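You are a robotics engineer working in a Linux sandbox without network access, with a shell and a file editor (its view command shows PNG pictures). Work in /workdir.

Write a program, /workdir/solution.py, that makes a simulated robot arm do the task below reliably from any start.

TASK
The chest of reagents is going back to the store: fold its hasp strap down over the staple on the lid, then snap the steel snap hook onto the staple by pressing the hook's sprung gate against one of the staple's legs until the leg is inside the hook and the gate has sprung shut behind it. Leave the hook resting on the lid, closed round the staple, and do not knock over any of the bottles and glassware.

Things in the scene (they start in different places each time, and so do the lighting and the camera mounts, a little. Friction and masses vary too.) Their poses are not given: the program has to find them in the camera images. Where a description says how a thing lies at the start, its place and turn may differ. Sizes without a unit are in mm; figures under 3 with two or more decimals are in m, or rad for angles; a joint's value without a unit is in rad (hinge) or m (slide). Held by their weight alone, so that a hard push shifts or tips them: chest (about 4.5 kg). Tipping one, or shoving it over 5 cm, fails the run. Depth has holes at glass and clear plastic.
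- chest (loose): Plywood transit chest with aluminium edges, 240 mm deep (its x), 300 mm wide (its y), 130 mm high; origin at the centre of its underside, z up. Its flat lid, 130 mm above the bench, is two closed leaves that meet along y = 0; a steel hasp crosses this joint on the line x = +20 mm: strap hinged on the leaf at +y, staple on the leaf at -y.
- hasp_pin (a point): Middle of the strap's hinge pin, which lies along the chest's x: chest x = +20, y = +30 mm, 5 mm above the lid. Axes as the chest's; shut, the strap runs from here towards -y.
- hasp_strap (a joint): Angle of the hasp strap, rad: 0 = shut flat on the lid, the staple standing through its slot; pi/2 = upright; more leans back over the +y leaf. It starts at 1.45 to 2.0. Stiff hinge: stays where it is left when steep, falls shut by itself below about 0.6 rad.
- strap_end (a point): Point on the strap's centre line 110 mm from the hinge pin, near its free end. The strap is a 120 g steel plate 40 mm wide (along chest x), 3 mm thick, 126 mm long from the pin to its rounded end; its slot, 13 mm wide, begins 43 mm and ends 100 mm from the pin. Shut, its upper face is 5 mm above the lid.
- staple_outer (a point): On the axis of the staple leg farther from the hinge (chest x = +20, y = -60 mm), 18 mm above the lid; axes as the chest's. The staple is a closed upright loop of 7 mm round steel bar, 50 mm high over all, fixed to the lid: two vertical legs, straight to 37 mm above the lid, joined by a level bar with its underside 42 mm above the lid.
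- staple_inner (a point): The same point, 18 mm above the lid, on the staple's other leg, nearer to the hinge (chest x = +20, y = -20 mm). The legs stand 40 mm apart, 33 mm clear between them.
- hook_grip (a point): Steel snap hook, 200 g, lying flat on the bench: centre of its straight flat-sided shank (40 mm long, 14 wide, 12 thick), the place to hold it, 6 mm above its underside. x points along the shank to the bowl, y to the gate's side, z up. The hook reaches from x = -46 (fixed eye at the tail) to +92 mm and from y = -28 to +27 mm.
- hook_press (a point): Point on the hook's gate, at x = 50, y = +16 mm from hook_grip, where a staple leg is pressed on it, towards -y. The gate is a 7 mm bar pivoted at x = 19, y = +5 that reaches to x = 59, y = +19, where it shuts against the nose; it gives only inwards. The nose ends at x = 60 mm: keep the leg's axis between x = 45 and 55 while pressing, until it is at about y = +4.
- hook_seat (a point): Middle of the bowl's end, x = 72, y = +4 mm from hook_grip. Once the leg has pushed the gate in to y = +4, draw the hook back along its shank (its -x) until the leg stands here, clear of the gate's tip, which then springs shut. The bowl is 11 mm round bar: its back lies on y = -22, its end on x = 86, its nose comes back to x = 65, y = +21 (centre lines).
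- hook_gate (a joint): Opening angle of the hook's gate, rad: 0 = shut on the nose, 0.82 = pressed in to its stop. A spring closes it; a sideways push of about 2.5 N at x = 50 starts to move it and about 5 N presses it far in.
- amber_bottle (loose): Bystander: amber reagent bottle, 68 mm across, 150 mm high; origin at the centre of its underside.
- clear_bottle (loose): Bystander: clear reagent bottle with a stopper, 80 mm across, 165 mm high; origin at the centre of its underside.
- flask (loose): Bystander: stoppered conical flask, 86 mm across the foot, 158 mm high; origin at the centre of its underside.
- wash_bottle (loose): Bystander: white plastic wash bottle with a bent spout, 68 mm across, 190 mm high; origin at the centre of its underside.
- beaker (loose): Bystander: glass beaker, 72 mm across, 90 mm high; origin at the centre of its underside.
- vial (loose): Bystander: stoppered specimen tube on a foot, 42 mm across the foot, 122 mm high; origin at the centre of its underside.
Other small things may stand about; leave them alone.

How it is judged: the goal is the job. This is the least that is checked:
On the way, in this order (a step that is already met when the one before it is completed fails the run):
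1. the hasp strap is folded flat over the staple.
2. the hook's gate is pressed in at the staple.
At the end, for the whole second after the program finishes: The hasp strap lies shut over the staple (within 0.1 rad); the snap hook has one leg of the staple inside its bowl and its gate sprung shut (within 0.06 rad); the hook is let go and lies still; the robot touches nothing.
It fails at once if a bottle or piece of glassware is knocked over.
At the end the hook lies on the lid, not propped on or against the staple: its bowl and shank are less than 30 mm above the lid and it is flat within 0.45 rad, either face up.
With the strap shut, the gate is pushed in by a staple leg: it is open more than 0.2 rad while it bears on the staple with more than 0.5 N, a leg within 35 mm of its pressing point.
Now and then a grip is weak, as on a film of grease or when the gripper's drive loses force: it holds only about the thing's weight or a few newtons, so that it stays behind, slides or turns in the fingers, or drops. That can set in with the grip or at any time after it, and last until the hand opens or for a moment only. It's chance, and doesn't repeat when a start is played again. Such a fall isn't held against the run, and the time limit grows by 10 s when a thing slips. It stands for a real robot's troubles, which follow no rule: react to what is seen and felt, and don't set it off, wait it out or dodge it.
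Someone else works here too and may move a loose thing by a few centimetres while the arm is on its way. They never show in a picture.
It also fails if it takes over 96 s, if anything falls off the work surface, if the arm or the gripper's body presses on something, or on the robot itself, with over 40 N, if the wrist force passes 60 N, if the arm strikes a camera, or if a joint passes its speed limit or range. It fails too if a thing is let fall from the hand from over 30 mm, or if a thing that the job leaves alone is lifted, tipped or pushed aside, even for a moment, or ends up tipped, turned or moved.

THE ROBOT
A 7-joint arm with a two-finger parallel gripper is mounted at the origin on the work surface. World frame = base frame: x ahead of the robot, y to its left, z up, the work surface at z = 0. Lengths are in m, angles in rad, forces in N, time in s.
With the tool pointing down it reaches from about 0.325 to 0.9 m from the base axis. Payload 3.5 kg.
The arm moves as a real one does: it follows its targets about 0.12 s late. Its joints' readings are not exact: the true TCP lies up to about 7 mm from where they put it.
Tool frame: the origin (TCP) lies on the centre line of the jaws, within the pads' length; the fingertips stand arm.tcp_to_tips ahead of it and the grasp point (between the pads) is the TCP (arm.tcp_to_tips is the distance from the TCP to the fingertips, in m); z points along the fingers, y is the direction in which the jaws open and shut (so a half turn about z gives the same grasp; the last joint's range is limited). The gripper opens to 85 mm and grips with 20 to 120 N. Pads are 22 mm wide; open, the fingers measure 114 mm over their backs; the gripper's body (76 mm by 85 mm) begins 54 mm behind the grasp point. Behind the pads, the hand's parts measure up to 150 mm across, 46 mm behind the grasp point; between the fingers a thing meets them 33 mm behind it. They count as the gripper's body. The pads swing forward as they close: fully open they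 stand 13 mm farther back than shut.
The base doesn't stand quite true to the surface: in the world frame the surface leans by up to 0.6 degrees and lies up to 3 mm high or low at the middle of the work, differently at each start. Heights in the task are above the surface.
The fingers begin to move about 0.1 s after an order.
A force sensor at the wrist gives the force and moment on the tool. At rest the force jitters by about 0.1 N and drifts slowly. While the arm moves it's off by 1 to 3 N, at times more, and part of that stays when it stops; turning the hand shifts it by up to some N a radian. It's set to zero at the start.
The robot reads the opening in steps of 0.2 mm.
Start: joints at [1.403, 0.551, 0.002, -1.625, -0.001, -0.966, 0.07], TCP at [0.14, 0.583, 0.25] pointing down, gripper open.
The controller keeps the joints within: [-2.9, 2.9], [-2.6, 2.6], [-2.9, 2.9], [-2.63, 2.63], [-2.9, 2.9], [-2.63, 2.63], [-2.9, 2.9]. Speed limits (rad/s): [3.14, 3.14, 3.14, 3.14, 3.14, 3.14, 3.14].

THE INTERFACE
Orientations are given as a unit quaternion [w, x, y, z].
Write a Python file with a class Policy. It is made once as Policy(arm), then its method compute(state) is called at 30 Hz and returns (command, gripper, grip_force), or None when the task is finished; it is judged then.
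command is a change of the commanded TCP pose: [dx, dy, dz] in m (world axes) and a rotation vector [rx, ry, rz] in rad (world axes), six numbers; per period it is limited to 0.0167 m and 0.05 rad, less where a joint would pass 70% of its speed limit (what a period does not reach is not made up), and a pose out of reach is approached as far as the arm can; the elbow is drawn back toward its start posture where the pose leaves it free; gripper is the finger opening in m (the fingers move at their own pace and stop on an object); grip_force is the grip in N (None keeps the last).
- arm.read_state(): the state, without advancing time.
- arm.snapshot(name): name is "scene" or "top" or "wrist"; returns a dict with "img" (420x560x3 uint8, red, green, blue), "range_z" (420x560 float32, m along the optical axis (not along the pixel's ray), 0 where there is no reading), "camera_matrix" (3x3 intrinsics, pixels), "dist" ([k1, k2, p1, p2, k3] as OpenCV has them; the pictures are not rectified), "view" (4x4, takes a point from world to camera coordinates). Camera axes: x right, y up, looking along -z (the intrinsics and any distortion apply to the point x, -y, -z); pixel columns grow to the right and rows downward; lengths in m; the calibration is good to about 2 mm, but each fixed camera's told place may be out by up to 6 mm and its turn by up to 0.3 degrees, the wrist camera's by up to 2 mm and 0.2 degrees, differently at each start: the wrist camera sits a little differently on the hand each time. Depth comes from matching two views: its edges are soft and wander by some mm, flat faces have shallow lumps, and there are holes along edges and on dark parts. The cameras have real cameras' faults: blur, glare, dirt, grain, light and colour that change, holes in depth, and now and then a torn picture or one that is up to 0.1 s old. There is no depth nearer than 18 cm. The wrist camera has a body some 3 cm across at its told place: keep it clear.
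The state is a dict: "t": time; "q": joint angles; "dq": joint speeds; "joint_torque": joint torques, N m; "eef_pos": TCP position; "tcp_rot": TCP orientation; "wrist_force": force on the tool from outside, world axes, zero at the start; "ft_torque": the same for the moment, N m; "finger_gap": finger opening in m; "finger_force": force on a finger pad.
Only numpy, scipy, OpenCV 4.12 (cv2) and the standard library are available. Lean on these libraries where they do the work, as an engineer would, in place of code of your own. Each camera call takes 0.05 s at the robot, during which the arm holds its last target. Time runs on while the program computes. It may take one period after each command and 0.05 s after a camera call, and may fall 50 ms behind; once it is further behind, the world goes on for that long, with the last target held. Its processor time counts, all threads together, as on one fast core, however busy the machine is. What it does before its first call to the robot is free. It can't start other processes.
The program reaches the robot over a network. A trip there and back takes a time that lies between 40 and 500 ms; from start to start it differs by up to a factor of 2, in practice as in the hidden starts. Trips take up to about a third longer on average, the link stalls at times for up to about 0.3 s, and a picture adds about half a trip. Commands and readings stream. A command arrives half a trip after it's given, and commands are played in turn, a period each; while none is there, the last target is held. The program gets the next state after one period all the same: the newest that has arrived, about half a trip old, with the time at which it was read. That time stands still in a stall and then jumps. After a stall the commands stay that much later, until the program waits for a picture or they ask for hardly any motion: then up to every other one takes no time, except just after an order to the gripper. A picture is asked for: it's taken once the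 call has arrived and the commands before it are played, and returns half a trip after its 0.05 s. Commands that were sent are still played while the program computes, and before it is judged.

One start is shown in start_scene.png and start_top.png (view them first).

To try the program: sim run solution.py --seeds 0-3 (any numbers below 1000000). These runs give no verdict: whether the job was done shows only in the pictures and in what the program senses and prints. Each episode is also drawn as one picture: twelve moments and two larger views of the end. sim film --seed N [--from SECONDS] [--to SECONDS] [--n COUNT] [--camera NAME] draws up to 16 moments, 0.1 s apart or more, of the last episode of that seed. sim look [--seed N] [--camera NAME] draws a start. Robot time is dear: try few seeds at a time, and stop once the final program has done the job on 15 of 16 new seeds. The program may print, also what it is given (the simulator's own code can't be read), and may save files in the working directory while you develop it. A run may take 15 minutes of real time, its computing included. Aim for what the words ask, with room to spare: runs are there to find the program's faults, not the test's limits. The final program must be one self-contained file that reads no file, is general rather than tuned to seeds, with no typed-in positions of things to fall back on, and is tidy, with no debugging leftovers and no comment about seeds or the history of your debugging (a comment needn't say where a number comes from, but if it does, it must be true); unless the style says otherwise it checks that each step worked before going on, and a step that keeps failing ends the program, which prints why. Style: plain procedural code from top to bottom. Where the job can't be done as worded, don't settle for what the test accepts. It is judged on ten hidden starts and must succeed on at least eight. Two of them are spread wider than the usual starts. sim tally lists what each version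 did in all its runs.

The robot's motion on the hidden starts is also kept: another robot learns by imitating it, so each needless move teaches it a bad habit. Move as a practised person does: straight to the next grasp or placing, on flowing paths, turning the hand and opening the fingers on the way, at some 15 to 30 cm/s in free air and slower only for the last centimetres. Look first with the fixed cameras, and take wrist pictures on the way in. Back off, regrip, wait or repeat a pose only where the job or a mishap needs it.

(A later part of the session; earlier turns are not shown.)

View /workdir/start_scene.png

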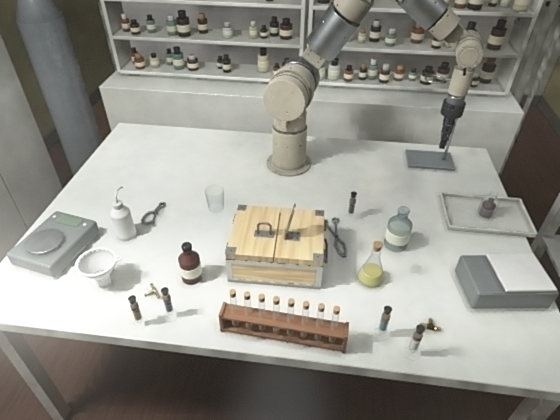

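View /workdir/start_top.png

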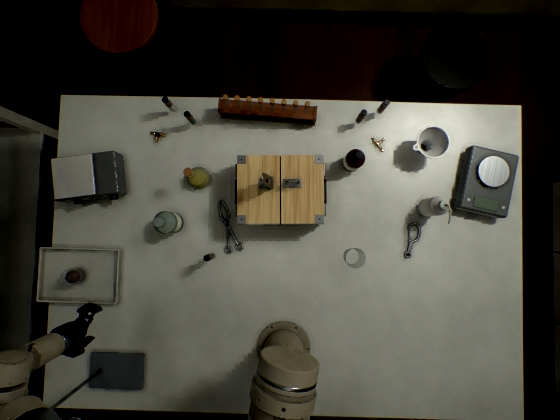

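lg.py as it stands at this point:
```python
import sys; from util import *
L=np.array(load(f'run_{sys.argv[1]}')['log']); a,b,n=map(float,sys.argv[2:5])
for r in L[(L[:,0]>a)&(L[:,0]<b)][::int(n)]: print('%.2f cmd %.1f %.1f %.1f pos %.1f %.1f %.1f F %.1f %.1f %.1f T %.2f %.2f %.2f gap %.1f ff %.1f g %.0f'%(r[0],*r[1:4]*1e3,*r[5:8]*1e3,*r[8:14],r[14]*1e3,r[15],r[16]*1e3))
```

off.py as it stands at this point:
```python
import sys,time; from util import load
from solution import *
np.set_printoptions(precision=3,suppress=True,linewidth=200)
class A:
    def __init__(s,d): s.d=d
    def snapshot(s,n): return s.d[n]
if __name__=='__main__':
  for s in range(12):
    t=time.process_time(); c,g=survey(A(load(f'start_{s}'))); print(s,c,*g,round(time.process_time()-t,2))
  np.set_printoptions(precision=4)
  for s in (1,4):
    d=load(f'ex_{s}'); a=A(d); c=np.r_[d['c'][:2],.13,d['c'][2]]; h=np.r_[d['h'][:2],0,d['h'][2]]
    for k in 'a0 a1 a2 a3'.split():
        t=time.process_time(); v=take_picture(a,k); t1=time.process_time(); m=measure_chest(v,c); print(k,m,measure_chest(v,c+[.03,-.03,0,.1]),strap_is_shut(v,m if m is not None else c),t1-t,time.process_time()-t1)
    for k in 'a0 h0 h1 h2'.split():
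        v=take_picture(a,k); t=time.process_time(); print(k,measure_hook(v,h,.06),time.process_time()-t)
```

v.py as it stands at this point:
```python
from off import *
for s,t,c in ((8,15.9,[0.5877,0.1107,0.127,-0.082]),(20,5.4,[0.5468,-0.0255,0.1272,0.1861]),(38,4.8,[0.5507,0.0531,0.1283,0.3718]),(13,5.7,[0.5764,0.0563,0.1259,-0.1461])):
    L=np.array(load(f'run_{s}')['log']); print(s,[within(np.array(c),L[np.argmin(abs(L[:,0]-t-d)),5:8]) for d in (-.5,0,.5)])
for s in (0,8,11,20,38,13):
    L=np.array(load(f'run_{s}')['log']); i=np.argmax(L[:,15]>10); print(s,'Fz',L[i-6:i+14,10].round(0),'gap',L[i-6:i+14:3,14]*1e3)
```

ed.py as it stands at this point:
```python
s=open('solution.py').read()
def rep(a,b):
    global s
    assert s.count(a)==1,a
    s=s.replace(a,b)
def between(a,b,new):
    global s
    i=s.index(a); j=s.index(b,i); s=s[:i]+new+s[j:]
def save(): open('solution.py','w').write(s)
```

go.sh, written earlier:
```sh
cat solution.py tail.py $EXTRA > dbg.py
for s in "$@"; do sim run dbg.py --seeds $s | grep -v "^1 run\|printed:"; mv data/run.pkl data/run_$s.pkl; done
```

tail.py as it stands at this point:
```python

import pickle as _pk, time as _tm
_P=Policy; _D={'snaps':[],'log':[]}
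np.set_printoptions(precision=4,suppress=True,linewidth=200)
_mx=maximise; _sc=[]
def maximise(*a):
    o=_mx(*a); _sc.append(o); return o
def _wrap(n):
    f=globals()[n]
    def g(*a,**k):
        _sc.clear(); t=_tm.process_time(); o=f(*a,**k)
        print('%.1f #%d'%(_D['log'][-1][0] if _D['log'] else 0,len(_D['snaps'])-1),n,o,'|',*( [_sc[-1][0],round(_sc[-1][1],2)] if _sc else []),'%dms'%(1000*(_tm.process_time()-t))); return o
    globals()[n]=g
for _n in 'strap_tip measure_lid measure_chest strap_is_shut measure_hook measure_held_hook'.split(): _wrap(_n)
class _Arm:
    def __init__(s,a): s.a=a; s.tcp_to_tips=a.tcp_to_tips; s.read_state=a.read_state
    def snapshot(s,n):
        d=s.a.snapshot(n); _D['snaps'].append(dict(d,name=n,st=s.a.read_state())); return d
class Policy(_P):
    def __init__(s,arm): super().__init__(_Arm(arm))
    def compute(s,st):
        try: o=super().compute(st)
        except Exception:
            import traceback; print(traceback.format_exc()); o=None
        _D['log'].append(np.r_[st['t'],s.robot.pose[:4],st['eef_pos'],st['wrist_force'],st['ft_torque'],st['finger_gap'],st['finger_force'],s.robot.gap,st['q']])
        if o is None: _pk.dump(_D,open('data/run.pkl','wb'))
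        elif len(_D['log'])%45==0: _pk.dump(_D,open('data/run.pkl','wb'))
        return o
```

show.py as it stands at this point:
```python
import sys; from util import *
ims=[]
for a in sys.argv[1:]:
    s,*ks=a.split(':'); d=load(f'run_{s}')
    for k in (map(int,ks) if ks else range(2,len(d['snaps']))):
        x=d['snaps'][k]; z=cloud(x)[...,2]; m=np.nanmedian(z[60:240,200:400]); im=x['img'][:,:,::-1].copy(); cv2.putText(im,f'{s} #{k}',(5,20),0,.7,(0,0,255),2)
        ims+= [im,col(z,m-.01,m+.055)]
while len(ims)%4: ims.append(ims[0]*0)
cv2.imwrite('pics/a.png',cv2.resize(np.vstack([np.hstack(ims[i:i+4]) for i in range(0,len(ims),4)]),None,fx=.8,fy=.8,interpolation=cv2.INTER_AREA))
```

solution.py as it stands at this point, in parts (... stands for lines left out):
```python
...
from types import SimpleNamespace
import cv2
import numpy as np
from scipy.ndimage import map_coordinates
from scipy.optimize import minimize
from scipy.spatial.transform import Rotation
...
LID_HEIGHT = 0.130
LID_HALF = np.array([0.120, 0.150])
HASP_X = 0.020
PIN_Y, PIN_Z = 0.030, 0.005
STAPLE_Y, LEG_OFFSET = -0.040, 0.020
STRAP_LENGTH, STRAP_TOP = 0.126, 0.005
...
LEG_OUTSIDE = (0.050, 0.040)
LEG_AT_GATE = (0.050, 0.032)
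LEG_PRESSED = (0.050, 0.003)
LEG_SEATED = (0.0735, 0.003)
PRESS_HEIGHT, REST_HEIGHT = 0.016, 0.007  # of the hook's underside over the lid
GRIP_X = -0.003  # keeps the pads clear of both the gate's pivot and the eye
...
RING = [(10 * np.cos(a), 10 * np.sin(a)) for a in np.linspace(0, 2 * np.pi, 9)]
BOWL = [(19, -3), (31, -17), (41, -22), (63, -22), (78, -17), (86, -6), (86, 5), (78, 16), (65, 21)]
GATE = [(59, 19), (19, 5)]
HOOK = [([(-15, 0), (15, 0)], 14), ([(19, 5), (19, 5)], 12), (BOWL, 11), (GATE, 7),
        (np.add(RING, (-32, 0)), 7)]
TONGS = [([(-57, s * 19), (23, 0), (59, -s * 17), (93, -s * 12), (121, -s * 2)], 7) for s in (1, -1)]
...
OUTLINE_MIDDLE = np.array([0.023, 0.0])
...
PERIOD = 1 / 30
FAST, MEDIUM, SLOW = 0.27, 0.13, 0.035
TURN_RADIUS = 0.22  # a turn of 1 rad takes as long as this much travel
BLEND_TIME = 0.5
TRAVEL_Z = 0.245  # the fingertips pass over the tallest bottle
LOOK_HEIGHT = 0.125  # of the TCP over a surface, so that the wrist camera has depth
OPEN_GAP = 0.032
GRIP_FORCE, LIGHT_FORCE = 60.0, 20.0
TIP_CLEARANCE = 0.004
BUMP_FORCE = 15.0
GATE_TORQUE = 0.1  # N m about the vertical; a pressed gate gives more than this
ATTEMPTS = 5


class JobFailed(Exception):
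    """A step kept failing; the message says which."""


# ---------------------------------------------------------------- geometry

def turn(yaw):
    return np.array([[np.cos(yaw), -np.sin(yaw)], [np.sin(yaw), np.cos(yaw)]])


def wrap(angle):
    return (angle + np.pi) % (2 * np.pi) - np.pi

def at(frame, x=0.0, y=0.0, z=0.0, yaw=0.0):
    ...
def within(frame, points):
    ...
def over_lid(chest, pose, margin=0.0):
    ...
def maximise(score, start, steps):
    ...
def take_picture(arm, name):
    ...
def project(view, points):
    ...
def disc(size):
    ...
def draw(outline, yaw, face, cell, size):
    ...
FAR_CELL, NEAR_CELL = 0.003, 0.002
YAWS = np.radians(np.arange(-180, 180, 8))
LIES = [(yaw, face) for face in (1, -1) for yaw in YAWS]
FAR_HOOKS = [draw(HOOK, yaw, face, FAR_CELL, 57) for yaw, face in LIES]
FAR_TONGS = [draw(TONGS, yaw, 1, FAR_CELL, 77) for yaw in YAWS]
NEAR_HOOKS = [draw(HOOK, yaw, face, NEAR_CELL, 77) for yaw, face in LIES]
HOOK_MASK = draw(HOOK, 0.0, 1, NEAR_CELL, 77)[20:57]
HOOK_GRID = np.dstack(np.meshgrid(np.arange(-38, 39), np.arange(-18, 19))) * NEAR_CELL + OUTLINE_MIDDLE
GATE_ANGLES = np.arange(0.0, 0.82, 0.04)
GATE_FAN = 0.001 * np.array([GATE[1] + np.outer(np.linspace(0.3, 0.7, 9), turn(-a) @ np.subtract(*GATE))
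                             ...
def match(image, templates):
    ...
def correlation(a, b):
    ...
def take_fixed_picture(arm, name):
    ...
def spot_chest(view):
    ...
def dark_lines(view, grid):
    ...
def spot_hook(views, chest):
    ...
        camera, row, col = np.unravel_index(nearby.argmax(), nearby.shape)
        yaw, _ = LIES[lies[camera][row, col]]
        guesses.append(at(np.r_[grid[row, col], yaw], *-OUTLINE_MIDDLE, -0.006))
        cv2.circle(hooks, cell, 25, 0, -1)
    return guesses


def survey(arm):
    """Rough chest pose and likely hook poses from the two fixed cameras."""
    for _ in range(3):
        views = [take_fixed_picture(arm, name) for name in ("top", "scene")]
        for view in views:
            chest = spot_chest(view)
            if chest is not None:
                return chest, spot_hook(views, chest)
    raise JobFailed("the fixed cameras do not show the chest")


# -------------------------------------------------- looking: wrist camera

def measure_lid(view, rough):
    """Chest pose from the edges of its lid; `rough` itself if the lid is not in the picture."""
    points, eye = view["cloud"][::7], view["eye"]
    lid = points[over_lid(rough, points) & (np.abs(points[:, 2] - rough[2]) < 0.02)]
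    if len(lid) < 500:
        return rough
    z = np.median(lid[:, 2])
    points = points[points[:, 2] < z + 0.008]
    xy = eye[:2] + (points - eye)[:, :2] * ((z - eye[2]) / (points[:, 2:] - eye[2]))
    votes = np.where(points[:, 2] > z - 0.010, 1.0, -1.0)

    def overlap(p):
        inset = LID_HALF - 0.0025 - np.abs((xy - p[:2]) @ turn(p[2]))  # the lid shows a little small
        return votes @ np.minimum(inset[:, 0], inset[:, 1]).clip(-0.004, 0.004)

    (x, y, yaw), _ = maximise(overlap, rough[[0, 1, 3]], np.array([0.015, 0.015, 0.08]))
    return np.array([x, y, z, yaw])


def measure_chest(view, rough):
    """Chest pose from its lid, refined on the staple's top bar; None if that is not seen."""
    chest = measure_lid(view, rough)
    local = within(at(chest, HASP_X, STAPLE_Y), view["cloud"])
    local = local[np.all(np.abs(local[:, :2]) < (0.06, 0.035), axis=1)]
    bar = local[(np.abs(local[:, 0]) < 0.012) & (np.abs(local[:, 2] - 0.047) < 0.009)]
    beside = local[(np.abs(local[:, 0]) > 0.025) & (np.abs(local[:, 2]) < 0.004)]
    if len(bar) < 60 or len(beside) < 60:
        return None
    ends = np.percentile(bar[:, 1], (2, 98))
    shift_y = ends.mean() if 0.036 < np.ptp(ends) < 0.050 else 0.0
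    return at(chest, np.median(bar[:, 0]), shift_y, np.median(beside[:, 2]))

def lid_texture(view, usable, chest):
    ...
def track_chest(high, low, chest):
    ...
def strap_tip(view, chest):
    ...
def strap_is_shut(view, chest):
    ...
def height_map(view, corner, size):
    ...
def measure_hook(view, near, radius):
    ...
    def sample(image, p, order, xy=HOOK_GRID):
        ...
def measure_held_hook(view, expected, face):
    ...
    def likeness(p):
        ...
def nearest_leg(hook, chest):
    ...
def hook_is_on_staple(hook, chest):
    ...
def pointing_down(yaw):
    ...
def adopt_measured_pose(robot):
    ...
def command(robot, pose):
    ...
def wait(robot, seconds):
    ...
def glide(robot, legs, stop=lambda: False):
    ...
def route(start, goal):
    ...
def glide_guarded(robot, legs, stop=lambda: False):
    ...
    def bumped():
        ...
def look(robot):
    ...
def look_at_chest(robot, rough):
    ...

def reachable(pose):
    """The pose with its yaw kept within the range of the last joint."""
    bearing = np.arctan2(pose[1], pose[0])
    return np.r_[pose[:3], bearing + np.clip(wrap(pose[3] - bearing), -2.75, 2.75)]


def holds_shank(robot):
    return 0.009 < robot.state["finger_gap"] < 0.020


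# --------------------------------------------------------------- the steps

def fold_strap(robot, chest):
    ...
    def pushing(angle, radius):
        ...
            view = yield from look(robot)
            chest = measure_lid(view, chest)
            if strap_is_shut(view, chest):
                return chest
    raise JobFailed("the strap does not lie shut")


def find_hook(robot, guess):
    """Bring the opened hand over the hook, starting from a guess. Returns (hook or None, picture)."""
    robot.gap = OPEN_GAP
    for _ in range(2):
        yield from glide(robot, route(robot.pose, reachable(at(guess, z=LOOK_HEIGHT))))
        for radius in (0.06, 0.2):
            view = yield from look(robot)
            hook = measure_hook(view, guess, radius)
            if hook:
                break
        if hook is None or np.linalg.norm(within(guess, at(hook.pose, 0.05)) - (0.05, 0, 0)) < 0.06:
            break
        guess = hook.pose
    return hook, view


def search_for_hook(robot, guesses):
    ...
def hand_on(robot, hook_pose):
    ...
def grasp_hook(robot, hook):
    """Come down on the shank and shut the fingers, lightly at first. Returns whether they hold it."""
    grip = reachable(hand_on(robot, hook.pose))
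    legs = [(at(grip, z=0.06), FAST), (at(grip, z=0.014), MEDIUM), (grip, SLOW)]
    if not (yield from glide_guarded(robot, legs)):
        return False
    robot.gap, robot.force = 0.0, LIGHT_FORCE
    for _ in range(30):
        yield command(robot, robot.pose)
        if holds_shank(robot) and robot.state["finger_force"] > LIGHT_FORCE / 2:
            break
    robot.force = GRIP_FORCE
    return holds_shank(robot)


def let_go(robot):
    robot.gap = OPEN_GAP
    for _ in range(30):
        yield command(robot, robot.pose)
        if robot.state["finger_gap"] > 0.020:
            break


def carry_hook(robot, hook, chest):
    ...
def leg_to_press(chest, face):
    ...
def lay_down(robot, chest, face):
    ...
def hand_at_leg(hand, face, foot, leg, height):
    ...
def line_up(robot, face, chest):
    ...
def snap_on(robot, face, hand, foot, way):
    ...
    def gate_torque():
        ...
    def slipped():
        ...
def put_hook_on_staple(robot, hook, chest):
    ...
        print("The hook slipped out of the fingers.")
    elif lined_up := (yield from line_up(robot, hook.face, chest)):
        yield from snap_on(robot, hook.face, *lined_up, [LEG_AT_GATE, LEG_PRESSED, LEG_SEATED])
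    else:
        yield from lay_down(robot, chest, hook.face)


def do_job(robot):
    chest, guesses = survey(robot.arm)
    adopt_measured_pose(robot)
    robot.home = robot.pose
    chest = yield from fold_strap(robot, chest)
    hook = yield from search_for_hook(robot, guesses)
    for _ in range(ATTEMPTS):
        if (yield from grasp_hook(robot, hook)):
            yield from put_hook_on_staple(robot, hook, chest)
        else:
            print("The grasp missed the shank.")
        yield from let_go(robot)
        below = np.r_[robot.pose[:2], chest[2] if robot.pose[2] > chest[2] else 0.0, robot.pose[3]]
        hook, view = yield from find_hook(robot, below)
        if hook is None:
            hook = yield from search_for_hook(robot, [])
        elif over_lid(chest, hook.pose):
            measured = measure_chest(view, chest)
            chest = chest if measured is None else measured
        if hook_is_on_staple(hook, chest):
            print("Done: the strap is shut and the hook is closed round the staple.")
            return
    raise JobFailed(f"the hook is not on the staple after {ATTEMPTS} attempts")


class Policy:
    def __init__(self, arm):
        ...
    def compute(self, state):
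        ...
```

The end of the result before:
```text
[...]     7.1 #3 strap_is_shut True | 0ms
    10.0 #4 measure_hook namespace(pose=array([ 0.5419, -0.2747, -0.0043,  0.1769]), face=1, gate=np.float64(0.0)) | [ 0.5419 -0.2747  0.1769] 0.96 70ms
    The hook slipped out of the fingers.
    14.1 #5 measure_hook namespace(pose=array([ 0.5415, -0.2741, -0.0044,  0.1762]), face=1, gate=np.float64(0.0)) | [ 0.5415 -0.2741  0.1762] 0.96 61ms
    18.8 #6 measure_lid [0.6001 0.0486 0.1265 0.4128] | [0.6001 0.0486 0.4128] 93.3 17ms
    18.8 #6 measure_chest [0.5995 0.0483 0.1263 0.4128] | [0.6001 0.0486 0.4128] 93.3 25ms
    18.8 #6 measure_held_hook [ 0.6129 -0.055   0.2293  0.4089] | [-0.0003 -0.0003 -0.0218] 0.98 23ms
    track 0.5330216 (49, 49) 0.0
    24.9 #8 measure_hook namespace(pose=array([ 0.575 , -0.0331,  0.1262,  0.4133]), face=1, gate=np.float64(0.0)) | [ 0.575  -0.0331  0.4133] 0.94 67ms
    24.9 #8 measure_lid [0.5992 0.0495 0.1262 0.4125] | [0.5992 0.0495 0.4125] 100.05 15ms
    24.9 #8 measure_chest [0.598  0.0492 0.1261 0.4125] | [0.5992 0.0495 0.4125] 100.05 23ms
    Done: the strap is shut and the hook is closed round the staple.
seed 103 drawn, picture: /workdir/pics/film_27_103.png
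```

```bash
cd /workdir; python3 lg.py 103 11.7 13.6 3; sed -i "s/'strap_tip measure_lid measure_chest strap_is_shut/'measure_chest/" tail.py
cat > inj.sh <<'E'
# seed, seconds after grip, duration, gap
cat > extra.py <<X

_P2=Policy
class Policy(_P2):
    t0=None; over=False
    def compute(s,st):
        o=super().compute(st)
        if o is None: return o
        if s.t0 is None and st['finger_force']>15 and st['finger_gap']>.009: s.t0=st['t']
        if s.t0 and o[1]>.02: s.over=True
        if s.t0 and not s.over and $2<st['t']-s.t0<$2+$3: return o[0],$4,20
        return o
X
EXTRA=extra.py bash go.sh $1
E
bash inj.sh 104 1.2 30 0.0139; bash inj.sh 105 1.6 0.4 0.02; bash inj.sh 106 5.3 30 0.0139
```

```text
11.73 cmd 538.9 -275.2 18.7 pos 539.1 -275.1 23.0 F -1.0 -0.5 -0.2 T -0.02 0.03 -0.03 gap 32.0 ff 0.0 g 32
11.81 cmd 538.9 -275.2 18.7 pos 539.0 -275.0 20.9 F -0.8 -0.8 -0.1 T -0.04 0.03 -0.03 gap 32.0 ff 0.0 g 0
11.93 cmd 538.9 -275.2 18.7 pos 538.8 -274.9 18.7 F -0.9 -0.7 -0.5 T -0.03 0.04 -0.03 gap 32.0 ff 0.0 g 0
12.01 cmd 538.9 -275.2 18.7 pos 538.8 -275.0 18.2 F -0.8 -0.7 -0.3 T -0.02 0.04 -0.03 gap 32.0 ff 0.0 g 0
12.13 cmd 538.9 -275.2 18.7 pos 538.8 -275.1 18.1 F -0.7 -0.7 -0.2 T -0.04 0.04 -0.03 gap 27.3 ff 0.0 g 0
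12.19 cmd 538.9 -275.2 18.7 pos 538.8 -275.0 18.0 F -0.9 -0.7 -0.2 T -0.03 0.04 -0.03 gap 18.7 ff 0.0 g 0
12.32 cmd 538.9 -275.2 18.8 pos 539.0 -275.1 18.1 F -0.0 -0.7 2.2 T 0.02 -0.02 -0.03 gap 13.2 ff 24.1 g 0
12.42 cmd 538.9 -275.2 20.9 pos 539.0 -275.1 18.1 F -0.5 -0.4 2.5 T -0.01 -0.06 -0.03 gap 13.2 ff 24.1 g 0
12.53 cmd 538.9 -275.2 29.1 pos 538.9 -275.1 17.9 F -0.1 -0.6 1.5 T -0.08 -0.08 -0.04 gap 13.6 ff 16.0 g 0
12.60 cmd 538.9 -275.2 46.3 pos 538.7 -275.1 17.7 F -0.1 -0.8 1.2 T -0.06 -0.10 -0.04 gap 13.6 ff 14.6 g 0
12.73 cmd 538.9 -275.2 70.3 pos 537.8 -274.5 18.9 F -0.5 -0.7 -2.3 T -0.02 0.02 -0.03 gap 13.6 ff 13.4 g 0
12.82 cmd 538.9 -275.2 97.0 pos 537.5 -274.3 24.6 F -0.2 -0.7 -2.7 T -0.07 -0.00 -0.03 gap 13.6 ff 8.6 g 0
12.93 cmd 538.9 -275.2 106.0 pos 537.1 -273.9 40.9 F -1.9 -0.4 -0.2 T -0.02 0.04 -0.03 gap 0.9 ff 0.0 g 32
12.99 cmd 538.9 -275.2 106.0 pos 537.5 -274.1 53.9 F -0.9 -0.8 -0.8 T -0.02 0.04 -0.03 gap 0.0 ff 0.0 g 32
13.13 cmd 538.9 -275.2 106.0 pos 538.6 -275.0 91.4 F -0.8 -0.2 0.2 T 0.01 0.09 -0.03 gap 0.0 ff 0.0 g 32
13.21 cmd 538.9 -275.2 106.0 pos 541.4 -276.7 107.0 F -0.7 -0.0 2.9 T -0.05 -0.02 -0.03 gap 3.5 ff 0.0 g 32
13.31 cmd 538.9 -275.2 106.0 pos 539.5 -275.7 107.5 F -0.5 -0.7 -0.1 T -0.01 0.07 -0.02 gap 18.3 ff 0.0 g 32
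13.42 cmd 538.9 -275.2 106.9 pos 538.0 -275.3 104.7 F -1.0 -0.5 -0.4 T -0.03 0.03 -0.02 gap 31.7 ff 0.0 g 32
13.53 cmd 538.9 -275.2 111.7 pos 538.0 -274.8 104.0 F -1.1 -0.7 0.0 T -0.04 0.03 -0.03 gap 32.0 ff 0.0 g 32
seed 104: ran (48.03 s, 2.66 s of it while the program computed)
  peaks (forces smoothed over 0.04 s; joint_speed as a share of its limit): {'wrist_N': 8.76, 'joint_speed': 0.37}
    10.4 #4 measure_hook namespace(pose=array([ 0.3936, -0.4168, -0.0035, -0.0967]), face=1, gate=np.float64(0.0)) | [ 0.3936 -0.4168 -0.0967] 0.96 61ms
    15.5 #5 measure_chest [ 0.478   0.0266  0.1279 -0.5037] | [ 0.4773  0.027  -0.5037] 101.87 24ms
    15.5 #5 measure_held_hook None | [-0.0158 -0.     -0.104 ] 0.33 39ms
    16.1 #6 measure_chest [ 0.4783  0.0266  0.1279 -0.5082] | [ 0.4772  0.0268 -0.5082] 101.89 20ms
    16.1 #6 measure_held_hook None | [ 0.0014 -0.0029  0.0632] 0.26 27ms
    The hook has shifted in the fingers.
    21.9 #7 measure_hook None | [ 0.4959  0.0415 -1.9426] 0.35 60ms
    22.5 #8 measure_hook None | [ 0.6751 -0.0815 -1.9081] 0.29 215ms
    34.1 #11 measure_hook namespace(pose=array([ 0.2865, -0.1799, -0.0013, -3.0816]), face=1, gate=np.float64(0.0)) | [ 0.2865 -0.1799 -3.0816] 0.97 62ms
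    40.2 #12 measure_chest [ 0.4778  0.0259  0.1281 -0.5072] | [ 0.4776  0.0268 -0.5072] 93.93 25ms
    40.2 #12 measure_held_hook [ 0.4017 -0.0457  0.2273 -0.5102] | [-0.0022 -0.0002  0.033 ] 0.98 22ms
    track 0.5606989 (50, 49) 0.0
    46.2 #14 measure_hook namespace(pose=array([ 0.4003, -0.0033,  0.1296, -0.508 ]), face=1, gate=np.float64(0.0)) | [ 0.4003 -0.0033 -0.508 ] 0.96 62ms
    46.2 #14 measure_chest [ 0.4775  0.0269  0.1278 -0.5128] | [ 0.4775  0.0276 -0.5128] 99.86 27ms
    Done: the strap is shut and the hook is closed round the staple.
seed 104 drawn, picture: /workdir/pics/film_28_104.png
seed 105: stopped at 10.92 s: the arm or the gripper's body pressed on something with over 40 N (gripper body on chest_c0) (10.92 s, 0.89 s of it while the program computed)
  peaks (forces smoothed over 0.04 s; joint_speed as a share of its limit): {'wrist_N': 35.82, 'joint_speed': 0.2}; upsets: ['chest was moved 29 mm at 6.5 s']
    9.6 #4 measure_hook namespace(pose=array([0.5293, 0.2868, 0.0007, 0.0501]), face=1, gate=np.float64(0.0)) | [0.5293 0.2868 0.0501] 0.95 57ms
seed 105 drawn, picture: /workdir/pics/film_29_105.png
seed 106: ran (22.26 s, 1.23 s of it while the program computed)
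  peaks (forces smoothed over 0.04 s; joint_speed as a share of its limit): {'wrist_N': 8.11, 'joint_speed': 0.17}
    10.2 #4 measure_hook namespace(pose=array([ 0.543 , -0.3495, -0.0036, -0.3388]), face=1, gate=np.float64(0.0)) | [ 0.543  -0.3495 -0.3388] 0.96 51ms
    14.7 #5 measure_chest [ 0.6569 -0.0811  0.1286 -0.0231] | [ 0.6579 -0.0806 -0.0231] 92.34 18ms
    14.7 #5 measure_held_hook [ 0.6261 -0.1797  0.2319 -0.0286] | [-0.0002 -0.0002 -0.0234] 0.98 19ms
    track 0.51109064 (49, 49) 0.0
    20.5 #7 measure_hook namespace(pose=array([ 0.601 , -0.1434,  0.1287, -0.0222]), face=1, gate=np.float64(0.0)) | [ 0.601  -0.1434 -0.0222] 0.96 51ms
    20.5 #7 measure_chest [ 0.6563 -0.0808  0.1285 -0.0266] | [ 0.6575 -0.0787 -0.0266] 96.29 24ms
    Done: the strap is shut and the hook is closed round the staple.
seed 106 drawn, picture: /workdir/pics/film_30_106.png
```

```bash
cd /workdir; python3 show.py 105:3:4; python3 lg.py 105 10.2 11 2; cat > v.py <<'E'
from off import *
for s in (105,13,100,103,101,102,8,38,20):
    d=load(f'run_{s}'); a=A({'top':d['snaps'][0],'scene':d['snaps'][1]}); c,g=survey(a); a=A(d['snaps'])
    c=measure_lid(take_picture(a,3),c); k={13:6,20:6}.get(s,4); h=measure_hook(take_picture(a,k),g[0],.06); print(s,within(c,h.pose),h.pose[3]-c[3])
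    if s==105:
        for k in (2,4):
          L=within(c if k==4 else measure_lid(take_picture(a,2),c),take_picture(a,k)['cloud'])
          for z in np.arange(-.11,0,.015):
            print(k,round(z,3),[ (round(np.percentile(L[m,1],98),3) if m.sum()>5 else None) for x in np.arange(-.12,.12,.03) for m in [(abs(L[:,2]-z)<.0075)&(abs(L[:,0]-x-.015)<.015)&(abs(L[:,1]-.16)<.04)]])
E
python3 v.py | sed 's/np.float64//g'; sim film --seed 105 --from 10.5 --to 10.92 --n 4 --camera scene
```

View /workdir/pics/film_29_105.png

View /workdir/pics/film_28_104.png

```text
picture: /workdir/pics/part_0_105.png
Traceback (most recent call last):
  File "/workdir/show.py", line 6, in <module>
    x=d['snaps'][k]; z=cloud(x)[...,2]; m=np.nanmedian(z[60:240,200:400]); im=x['img'][:,:,::-1].copy(); cv2.putText(im,f'{s} #{k}',(5,20),0,.7,(0,0,255),2)
      ~~~~~~~~~~^^^
IndexError: list index out of range
Traceback (most recent call last):
  File "/workdir/v.py", line 4, in <module>
    c=measure_lid(take_picture(a,3),c); k={13:6,20:6}.get(s,4); h=measure_hook(take_picture(a,k),g[0],.06); print(s,within(c,h.pose),h.pose[3]-c[3])
                                                                               ~~~~~~~~~~~~^^^^^
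  File "/workdir/solution.py", line 102, in take_picture
    view = dict(arm.snapshot(name))
                ~~~~~~~~~~~~^^^^^^
  File "/workdir/off.py", line 6, in snapshot
    def snapshot(s,n): return s.d[n]
                              ~~~^^^
IndexError: list index out of range
```

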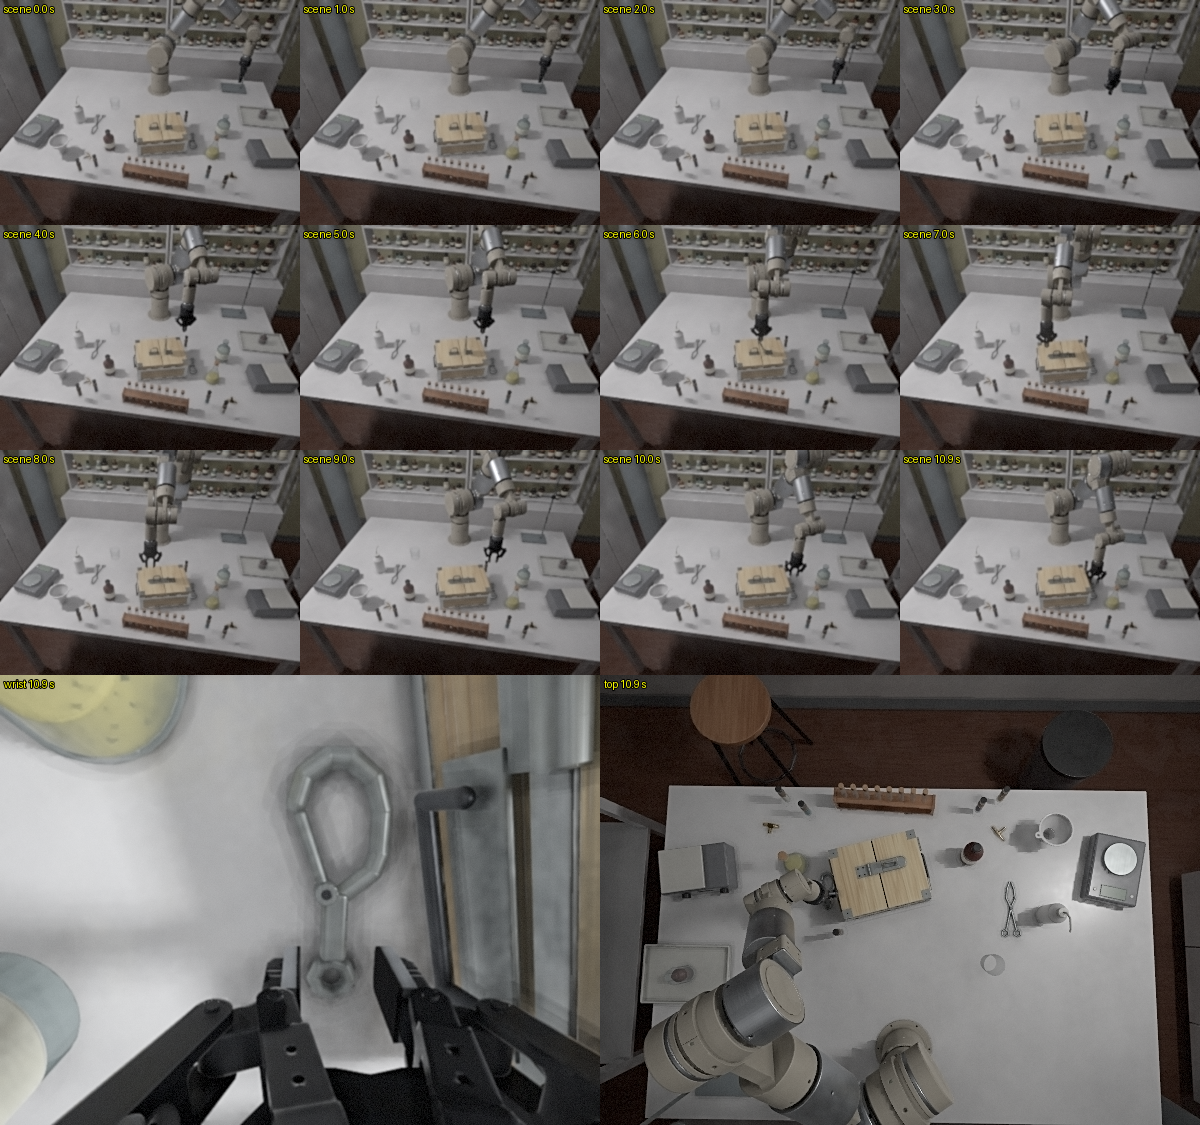

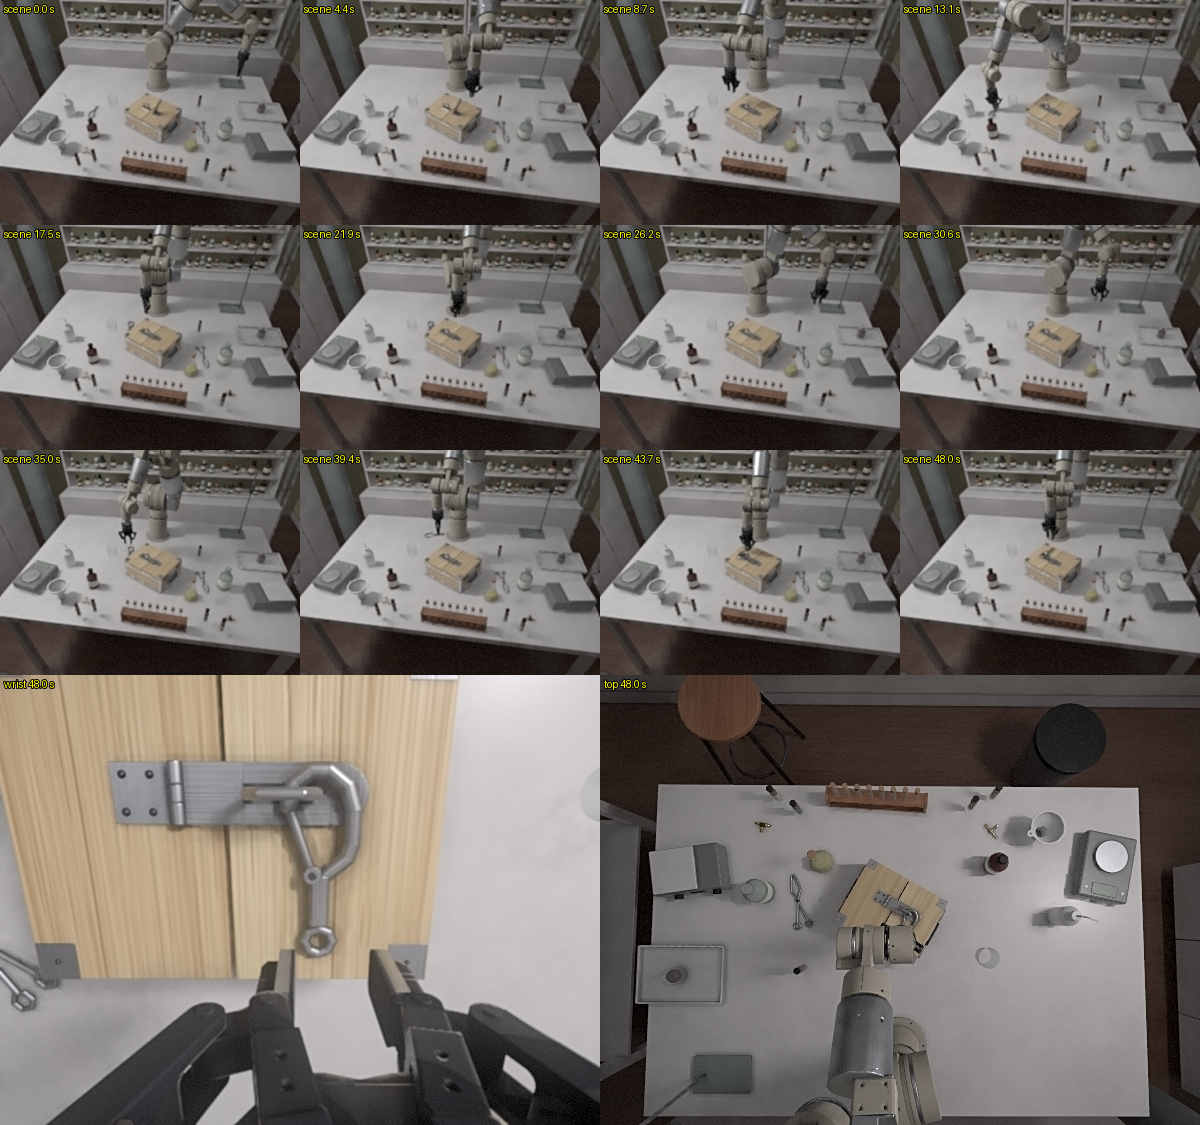

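```bash
cd /workdir; python3 - <<'E'
from ed import *
rep("ATTEMPTS = 5\n",'''ATTEMPTS = 5

# The hand at OPEN_GAP as boxes (centre, half size) about the TCP; x towards the camera, z up.
HAND_BOXES = 0.001 * np.array([
    [(0, 0, 0), (11, 31, 20)],  # fingertips
    [(0, 0, 35), (15, 53, 12)], [(0, 0, 53), (15, 60, 8)], [(0, 0, 78), (15, 68, 17)],  # linkage
    [(0, 0, 150), (38, 30, 96)], [(0, 0, 150), (25, 43, 96)],  # body
    [(64, 15, 123), (27, 18, 18)]])  # wrist camera
MIN_ROOM = 0.003
''')
between("def survey","# -------------------------------------------------- looking: wrist",'''def survey(arm):
    """The fixed cameras' pictures, with the rough chest pose and the likely hook poses in them."""
    for _ in range(3):
        views = [take_fixed_picture(arm, name) for name in ("top", "scene")]
        for view in views:
            chest = spot_chest(view)
            if chest is not None:
                return SimpleNamespace(views=views, chest=chest, hooks=spot_hook(views, chest))
    raise JobFailed("the fixed cameras do not show the chest")


def obstacles_near(place, scene, chest):
    """Points on whatever stands near `place`: the chest where it is now, and the glassware.

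    Glass has no depth, so space counts as taken unless a fixed camera sees right through it.
    """
    span = np.arange(-0.22, 0.22, 0.005)
    points = np.stack(np.meshgrid(place[0] + span, place[1] + span, np.arange(0.04, 0.2, 0.02)), -1).reshape(-1, 3)
    points = points[~over_lid(scene.chest, points, 0.035)]
    for view, slack in zip(scene.views, (1, 5)):
        seen_z = cv2.medianBlur(np.nan_to_num(view["points"][..., 2], nan=1.0).astype(np.float32), 3)
        cols, rows = project(view, points)
        points = points[map_coordinates(cv2.dilate(seen_z, disc(slack)), [rows, cols], order=0) > points[:, 2] - 0.01]
    u, v = np.reshape(np.meshgrid(np.linspace(-1, 1, 41), np.linspace(0, 1, 11)), (2, -1))
    one = np.ones_like(u)
    parts = [np.c_[HASP_X * one, STAPLE_Y + 0.024 * u, 0.05 * v]]
    for side in (one, -one):
        parts += [np.c_[np.c_[side, u] * LID_HALF, -LID_HEIGHT * v], np.c_[np.c_[u, side] * LID_HALF, -LID_HEIGHT * v],
                  np.c_[0.05 * u, (LID_HALF[1] + 0.025) * side, -0.05 - 0.04 * v]]  # walls and handle
    local = np.vstack(parts)
    return np.vstack([points, chest[:3] + np.c_[local[:, :2] @ turn(chest[3]).T, local[:, 2]]])


def room(obstacles, pose):
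    """Distance from the hand at `pose` to the nearest obstacle; negative if they overlap."""
    out = np.abs(within(pose, obstacles)[:, None] - HAND_BOXES[:, 0]) - HAND_BOXES[:, 1]
    return (np.linalg.norm(out.clip(0), axis=2) + out.max(axis=2).clip(None, 0)).min()


''')
between("def find_hook","def let_go",'''def find_hook(robot, guess, chest):
    """Bring the opened hand over the hook, starting from a guess. Returns (hook or None, picture)."""
    robot.gap = OPEN_GAP
    for _ in range(2):
        above = reachable(at(guess, z=LOOK_HEIGHT))
        if above[2] < TRAVEL_Z and room(obstacles_near(guess, robot.scene, chest), above) < 0.015:
            above[2] = TRAVEL_Z
        yield from glide(robot, route(robot.pose, above))
        for radius in (0.06, 0.2):
            view = yield from look(robot)
            hook = measure_hook(view, guess, radius)
            if hook:
                break
        if hook is None or (np.linalg.norm(within(guess, hook.pose)) < 0.045
                            and abs(wrap(hook.pose[3] - guess[3])) < 0.5):
            break
        guess = hook.pose
    return hook, view


def search_for_hook(robot, guesses, chest):
    """Try the guesses; failing those, clear the fixed cameras' view and try new ones."""
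    for attempt in range(3):
        if attempt:
            yield from glide(robot, route(robot.pose, robot.home))
            robot.scene = survey(robot.arm)
            guesses = robot.scene.hooks
        for guess in guesses:
            hook, _ = yield from find_hook(robot, guess, chest)
            if hook:
                return hook
    raise JobFailed("the hook is nowhere to be seen")


def hand_on(robot, hook_pose, x=GRIP_X, yaw=0.0):
    """The hand's pose when it holds a hook at `hook_pose`, by default by the shank."""
    return at(hook_pose, x, 0.0, robot.arm.tcp_to_tips + TIP_CLEARANCE, yaw)


def grasp(robot, grip):
    """Come down to `grip` and shut the fingers, lightly at first. Returns whether they hold the hook."""
    lined_up = np.r_[grip[:2], robot.pose[2] - 0.035, grip[3]]
    legs = [(lined_up, FAST), (at(grip, z=0.055), FAST), (at(grip, z=0.014), MEDIUM), (grip, SLOW)]
    if (yield from glide_guarded(robot, legs)):
        robot.gap, robot.force = 0.0, LIGHT_FORCE
        for _ in range(30):
            yield command(robot, robot.pose)
            if holds_hook(robot) and robot.state["finger_force"] > LIGHT_FORCE / 2:
                robot.force = GRIP_FORCE
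                return True
    print("The fingers did not get a firm hold of the hook.")
    return False


def slide_clear(robot, hook, chest, obstacles):
    """Take a hemmed-in hook by the end of its bowl and slide it to where its shank can be grasped."""
    print("There is no room for the hand at the shank; sliding the hook clear.")
    shank = reachable(hand_on(robot, hook.pose))
    pinches = [hand_on(robot, hook.pose, 0.083, side * np.pi / 2) for side in (1, -1)]
    pinches = [reachable(pose) for pose in pinches if abs(wrap(reachable(pose)[3] - pose[3])) < 0.1]
    pinch = max(pinches, key=lambda pose: room(obstacles, pose))
    shifts = [np.r_[turn(a)[0] * d, 0.0, 0.0] for d in (0.025, 0.05) for a in np.arange(12) * np.pi / 6]

    def merit(shift):
        if over_lid(chest, hook.pose) and not over_lid(chest, at(hook.pose + shift, 0.03), -0.03):
            return -1.0
        return min(room(obstacles, shank + shift), room(obstacles, pinch + shift), 0.015)

    shift = max(shifts, key=merit)
    if min(room(obstacles, pinch), merit(shift)) < MIN_ROOM:
        raise JobFailed("the hand cannot get at the hook without striking something")
    robot.gap = OPEN_GAP + 0.004
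    yield from glide(robot, route(robot.pose, np.r_[pinch[:2], max(robot.pose[2], TRAVEL_Z), pinch[3]]))
    if (yield from grasp(robot, pinch)):
        yield from glide_guarded(robot, [(at(pinch, z=0.002), SLOW), (at(pinch + shift, z=0.002), 2 * SLOW)])


''')
between("def do_job","        if hook_is_on_staple(hook",'''def do_job(robot):
    robot.scene = survey(robot.arm)
    adopt_measured_pose(robot)
    robot.home = robot.pose
    chest = yield from fold_strap(robot, robot.scene.chest)
    hook = yield from search_for_hook(robot, robot.scene.hooks, chest)
    for _ in range(ATTEMPTS):
        grip = reachable(hand_on(robot, hook.pose))
        obstacles = obstacles_near(grip, robot.scene, chest)
        if room(obstacles, grip) < MIN_ROOM:
            yield from slide_clear(robot, hook, chest, obstacles)
        elif (yield from grasp(robot, grip)):
            yield from put_hook_on_staple(robot, hook, chest)
        yield from let_go(robot)
        below = np.r_[robot.pose[:2], chest[2] if robot.pose[2] > chest[2] else 0.0, robot.pose[3]]
        hook, view = yield from find_hook(robot, below, chest)
        if hook is None:
            hook = yield from search_for_hook(robot, [], chest)
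        elif over_lid(chest, hook.pose):
            measured = measure_chest(view, chest)
            chest = chest if measured is None else measured
'''.replace('''            yield from slide_clear(robot, hook, chest, obstacles)
        elif (yield from grasp(robot, grip)):
            yield from put_hook_on_staple(robot, hook, chest)
        yield from let_go(robot)
        below = np.r_[robot.pose[:2], chest[2] if robot.pose[2] > chest[2] else 0.0, robot.pose[3]]
        hook, view = yield from find_hook(robot, below, chest)''','''            expected = yield from slide_clear(robot, hook, chest, obstacles)
        else:
            if (yield from grasp(robot, grip)):
                yield from put_hook_on_staple(robot, hook, chest)
            expected = np.r_[robot.pose[:2], chest[2] if robot.pose[2] > chest[2] else 0.0, robot.pose[3]]
        yield from let_go(robot)
        hook, view = yield from find_hook(robot, expected, chest)'''))
rep("2 * SLOW)])\n\n\ndef let_go","2 * SLOW)])\n    return hook.pose + shift\n\n\ndef let_go")
import ed; ed.s=ed.s.replace("holds_shank","holds_hook")
save()
E
sed -i "s/%45==0/%30==0/" tail.py
cat > v.py <<'E'
from off import *
ims=[]
for s in (0,4,11,13,100,103,101,102,8,38,20,104):
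    d=load(f'run_{s}'); sc=survey(A({'top':d['snaps'][0],'scene':d['snaps'][1]})); a=A(d['snaps'])
    c=measure_lid(take_picture(a,3),sc.chest); k={13:6,20:6}.get(s,4); v=take_picture(a,k); h=measure_hook(v,sc.hooks[0],.06)
    g=at(h.pose,-.003,0,.023); t=time.process_time(); o=obstacles_near(g,sc,c); t1=time.process_time(); r=room(o,g); t2=time.process_time()
    w=v['cloud']; w=w[w[:,2]>.03]
    print(s,within(c,h.pose),len(o),'room %.3f look %.3f wrist %.3f'%(r,room(o,at(sc.hooks[0],z=.125)),room(w[::5],g) if len(w) else 1),round(t1-t,3),round(t2-t1,3))
    im=np.zeros((440,440,3),np.uint8)
    for x,y,z in within(g,w[::3]): cv2.circle(im,(int(220-y*1e3),int(220-x*1e3)),0,(0,120,0))
    for x,y,z in sorted(within(g,o).tolist(),key=lambda p:p[2]): cv2.circle(im,(int(220-y*1e3),int(220-x*1e3)),1,(255-z*1500,50,z*1500),-1)
    for (x,y,_),(p,q,_) in HAND_BOXES*1e3: cv2.rectangle(im,(int(220-y-q),int(220-x-p)),(int(220-y+q),int(220-x+p)),(255,255,255))
    cv2.putText(im,str(s),(5,20),0,.7,(0,255,255)); ims.append(im)
cv2.imwrite('pics/a.png',np.vstack([np.hstack(ims[i:i+4]) for i in (0,4,8)]))
d=load('ex_1'); c=np.array([0.5332,-0.0572,0.1286,-0.1426]); L=within(c,take_picture(A(d),'h0')['cloud'])
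for z in np.arange(-.12,0.01,.01): print(round(z,3),[ (int(1e3*np.percentile(L[m,1],98)) if m.sum()>3 else 0) for x in np.arange(-.12,.12,.02) for m in [(abs(L[:,2]-z)<.005)&(abs(L[:,0]-x-.01)<.01)&(abs(L[:,1]-.16)<.04)]])
E
OMP_NUM_THREADS=1 python3 v.py
```

View /workdir/pics/a.png

```text
0 [-0.192  0.298 -0.128] 6175 room 0.010 look 0.056 wrist -0.003 0.007 0.003
4 [-0.156  0.305 -0.13 ] 6009 room 0.008 look 0.039 wrist -0.005 0.007 0.003
11 [-0.177 -0.513 -0.129] 5229 room 0.008 look 0.044 wrist -0.015 0.007 0.002
13 [-0.072  0.276 -0.129] 5948 room 0.001 look -0.001 wrist -0.008 0.007 0.003
100 [ 0.15  -0.175 -0.129] 4997 room -0.010 look 0.015 wrist -0.009 0.007 0.002
103 [-0.18  -0.275 -0.131] 4318 room 0.062 look 0.074 wrist -0.013 0.007 0.002
101 [ 0.024  0.312 -0.132] 5682 room 0.053 look 0.094 wrist -0.007 0.007 0.003
102 [ 0.021  0.322 -0.128] 5122 room 0.032 look 0.036 wrist -0.011 0.007 0.002
8 [ 0.036 -0.366 -0.13 ] 5338 room -0.007 look 0.003 wrist -0.010 0.007 0.002
38 [-0.123 -0.29  -0.128] 5752 room 0.020 look 0.026 wrist -0.008 0.007 0.003
20 [-0.094 -0.438 -0.128] 6539 room 0.015 look 0.014 wrist -0.007 0.008 0.003
104 [ 0.144 -0.429 -0.131] 5032 room 0.044 look 0.069 wrist -0.011 0.007 0.002
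-0.12 [151, 149, 151, 154, 154, 154, 154, 153, 151, 151, 151, 150]
-0.11 [151, 149, 153, 158, 158, 159, 158, 156, 150, 150, 151, 151]
-0.1 [150, 148, 152, 162, 162, 163, 162, 163, 152, 150, 151, 152]
-0.09 [149, 149, 151, 165, 166, 167, 167, 166, 155, 151, 152, 152]
-0.08 [150, 149, 152, 165, 167, 168, 167, 167, 157, 151, 151, 152]
-0.07 [150, 148, 152, 162, 155, 155, 155, 164, 159, 150, 151, 151]
-0.06 [150, 148, 151, 161, 155, 155, 155, 162, 155, 151, 151, 152]
-0.05 [150, 151, 152, 154, 154, 154, 154, 154, 154, 153, 153, 151]
-0.04 [150, 153, 153, 153, 151, 149, 150, 151, 155, 154, 154, 152]
-0.03 [151, 157, 158, 156, 150, 150, 151, 151, 159, 158, 159, 151]
-0.02 [150, 156, 158, 157, 150, 149, 150, 150, 159, 157, 157, 151]
-0.01 [149, 150, 151, 149, 149, 150, 150, 149, 150, 150, 151, 151]
-0.0 [149, 149, 150, 150, 149, 149, 150, 149, 150, 150, 150, 150]
```

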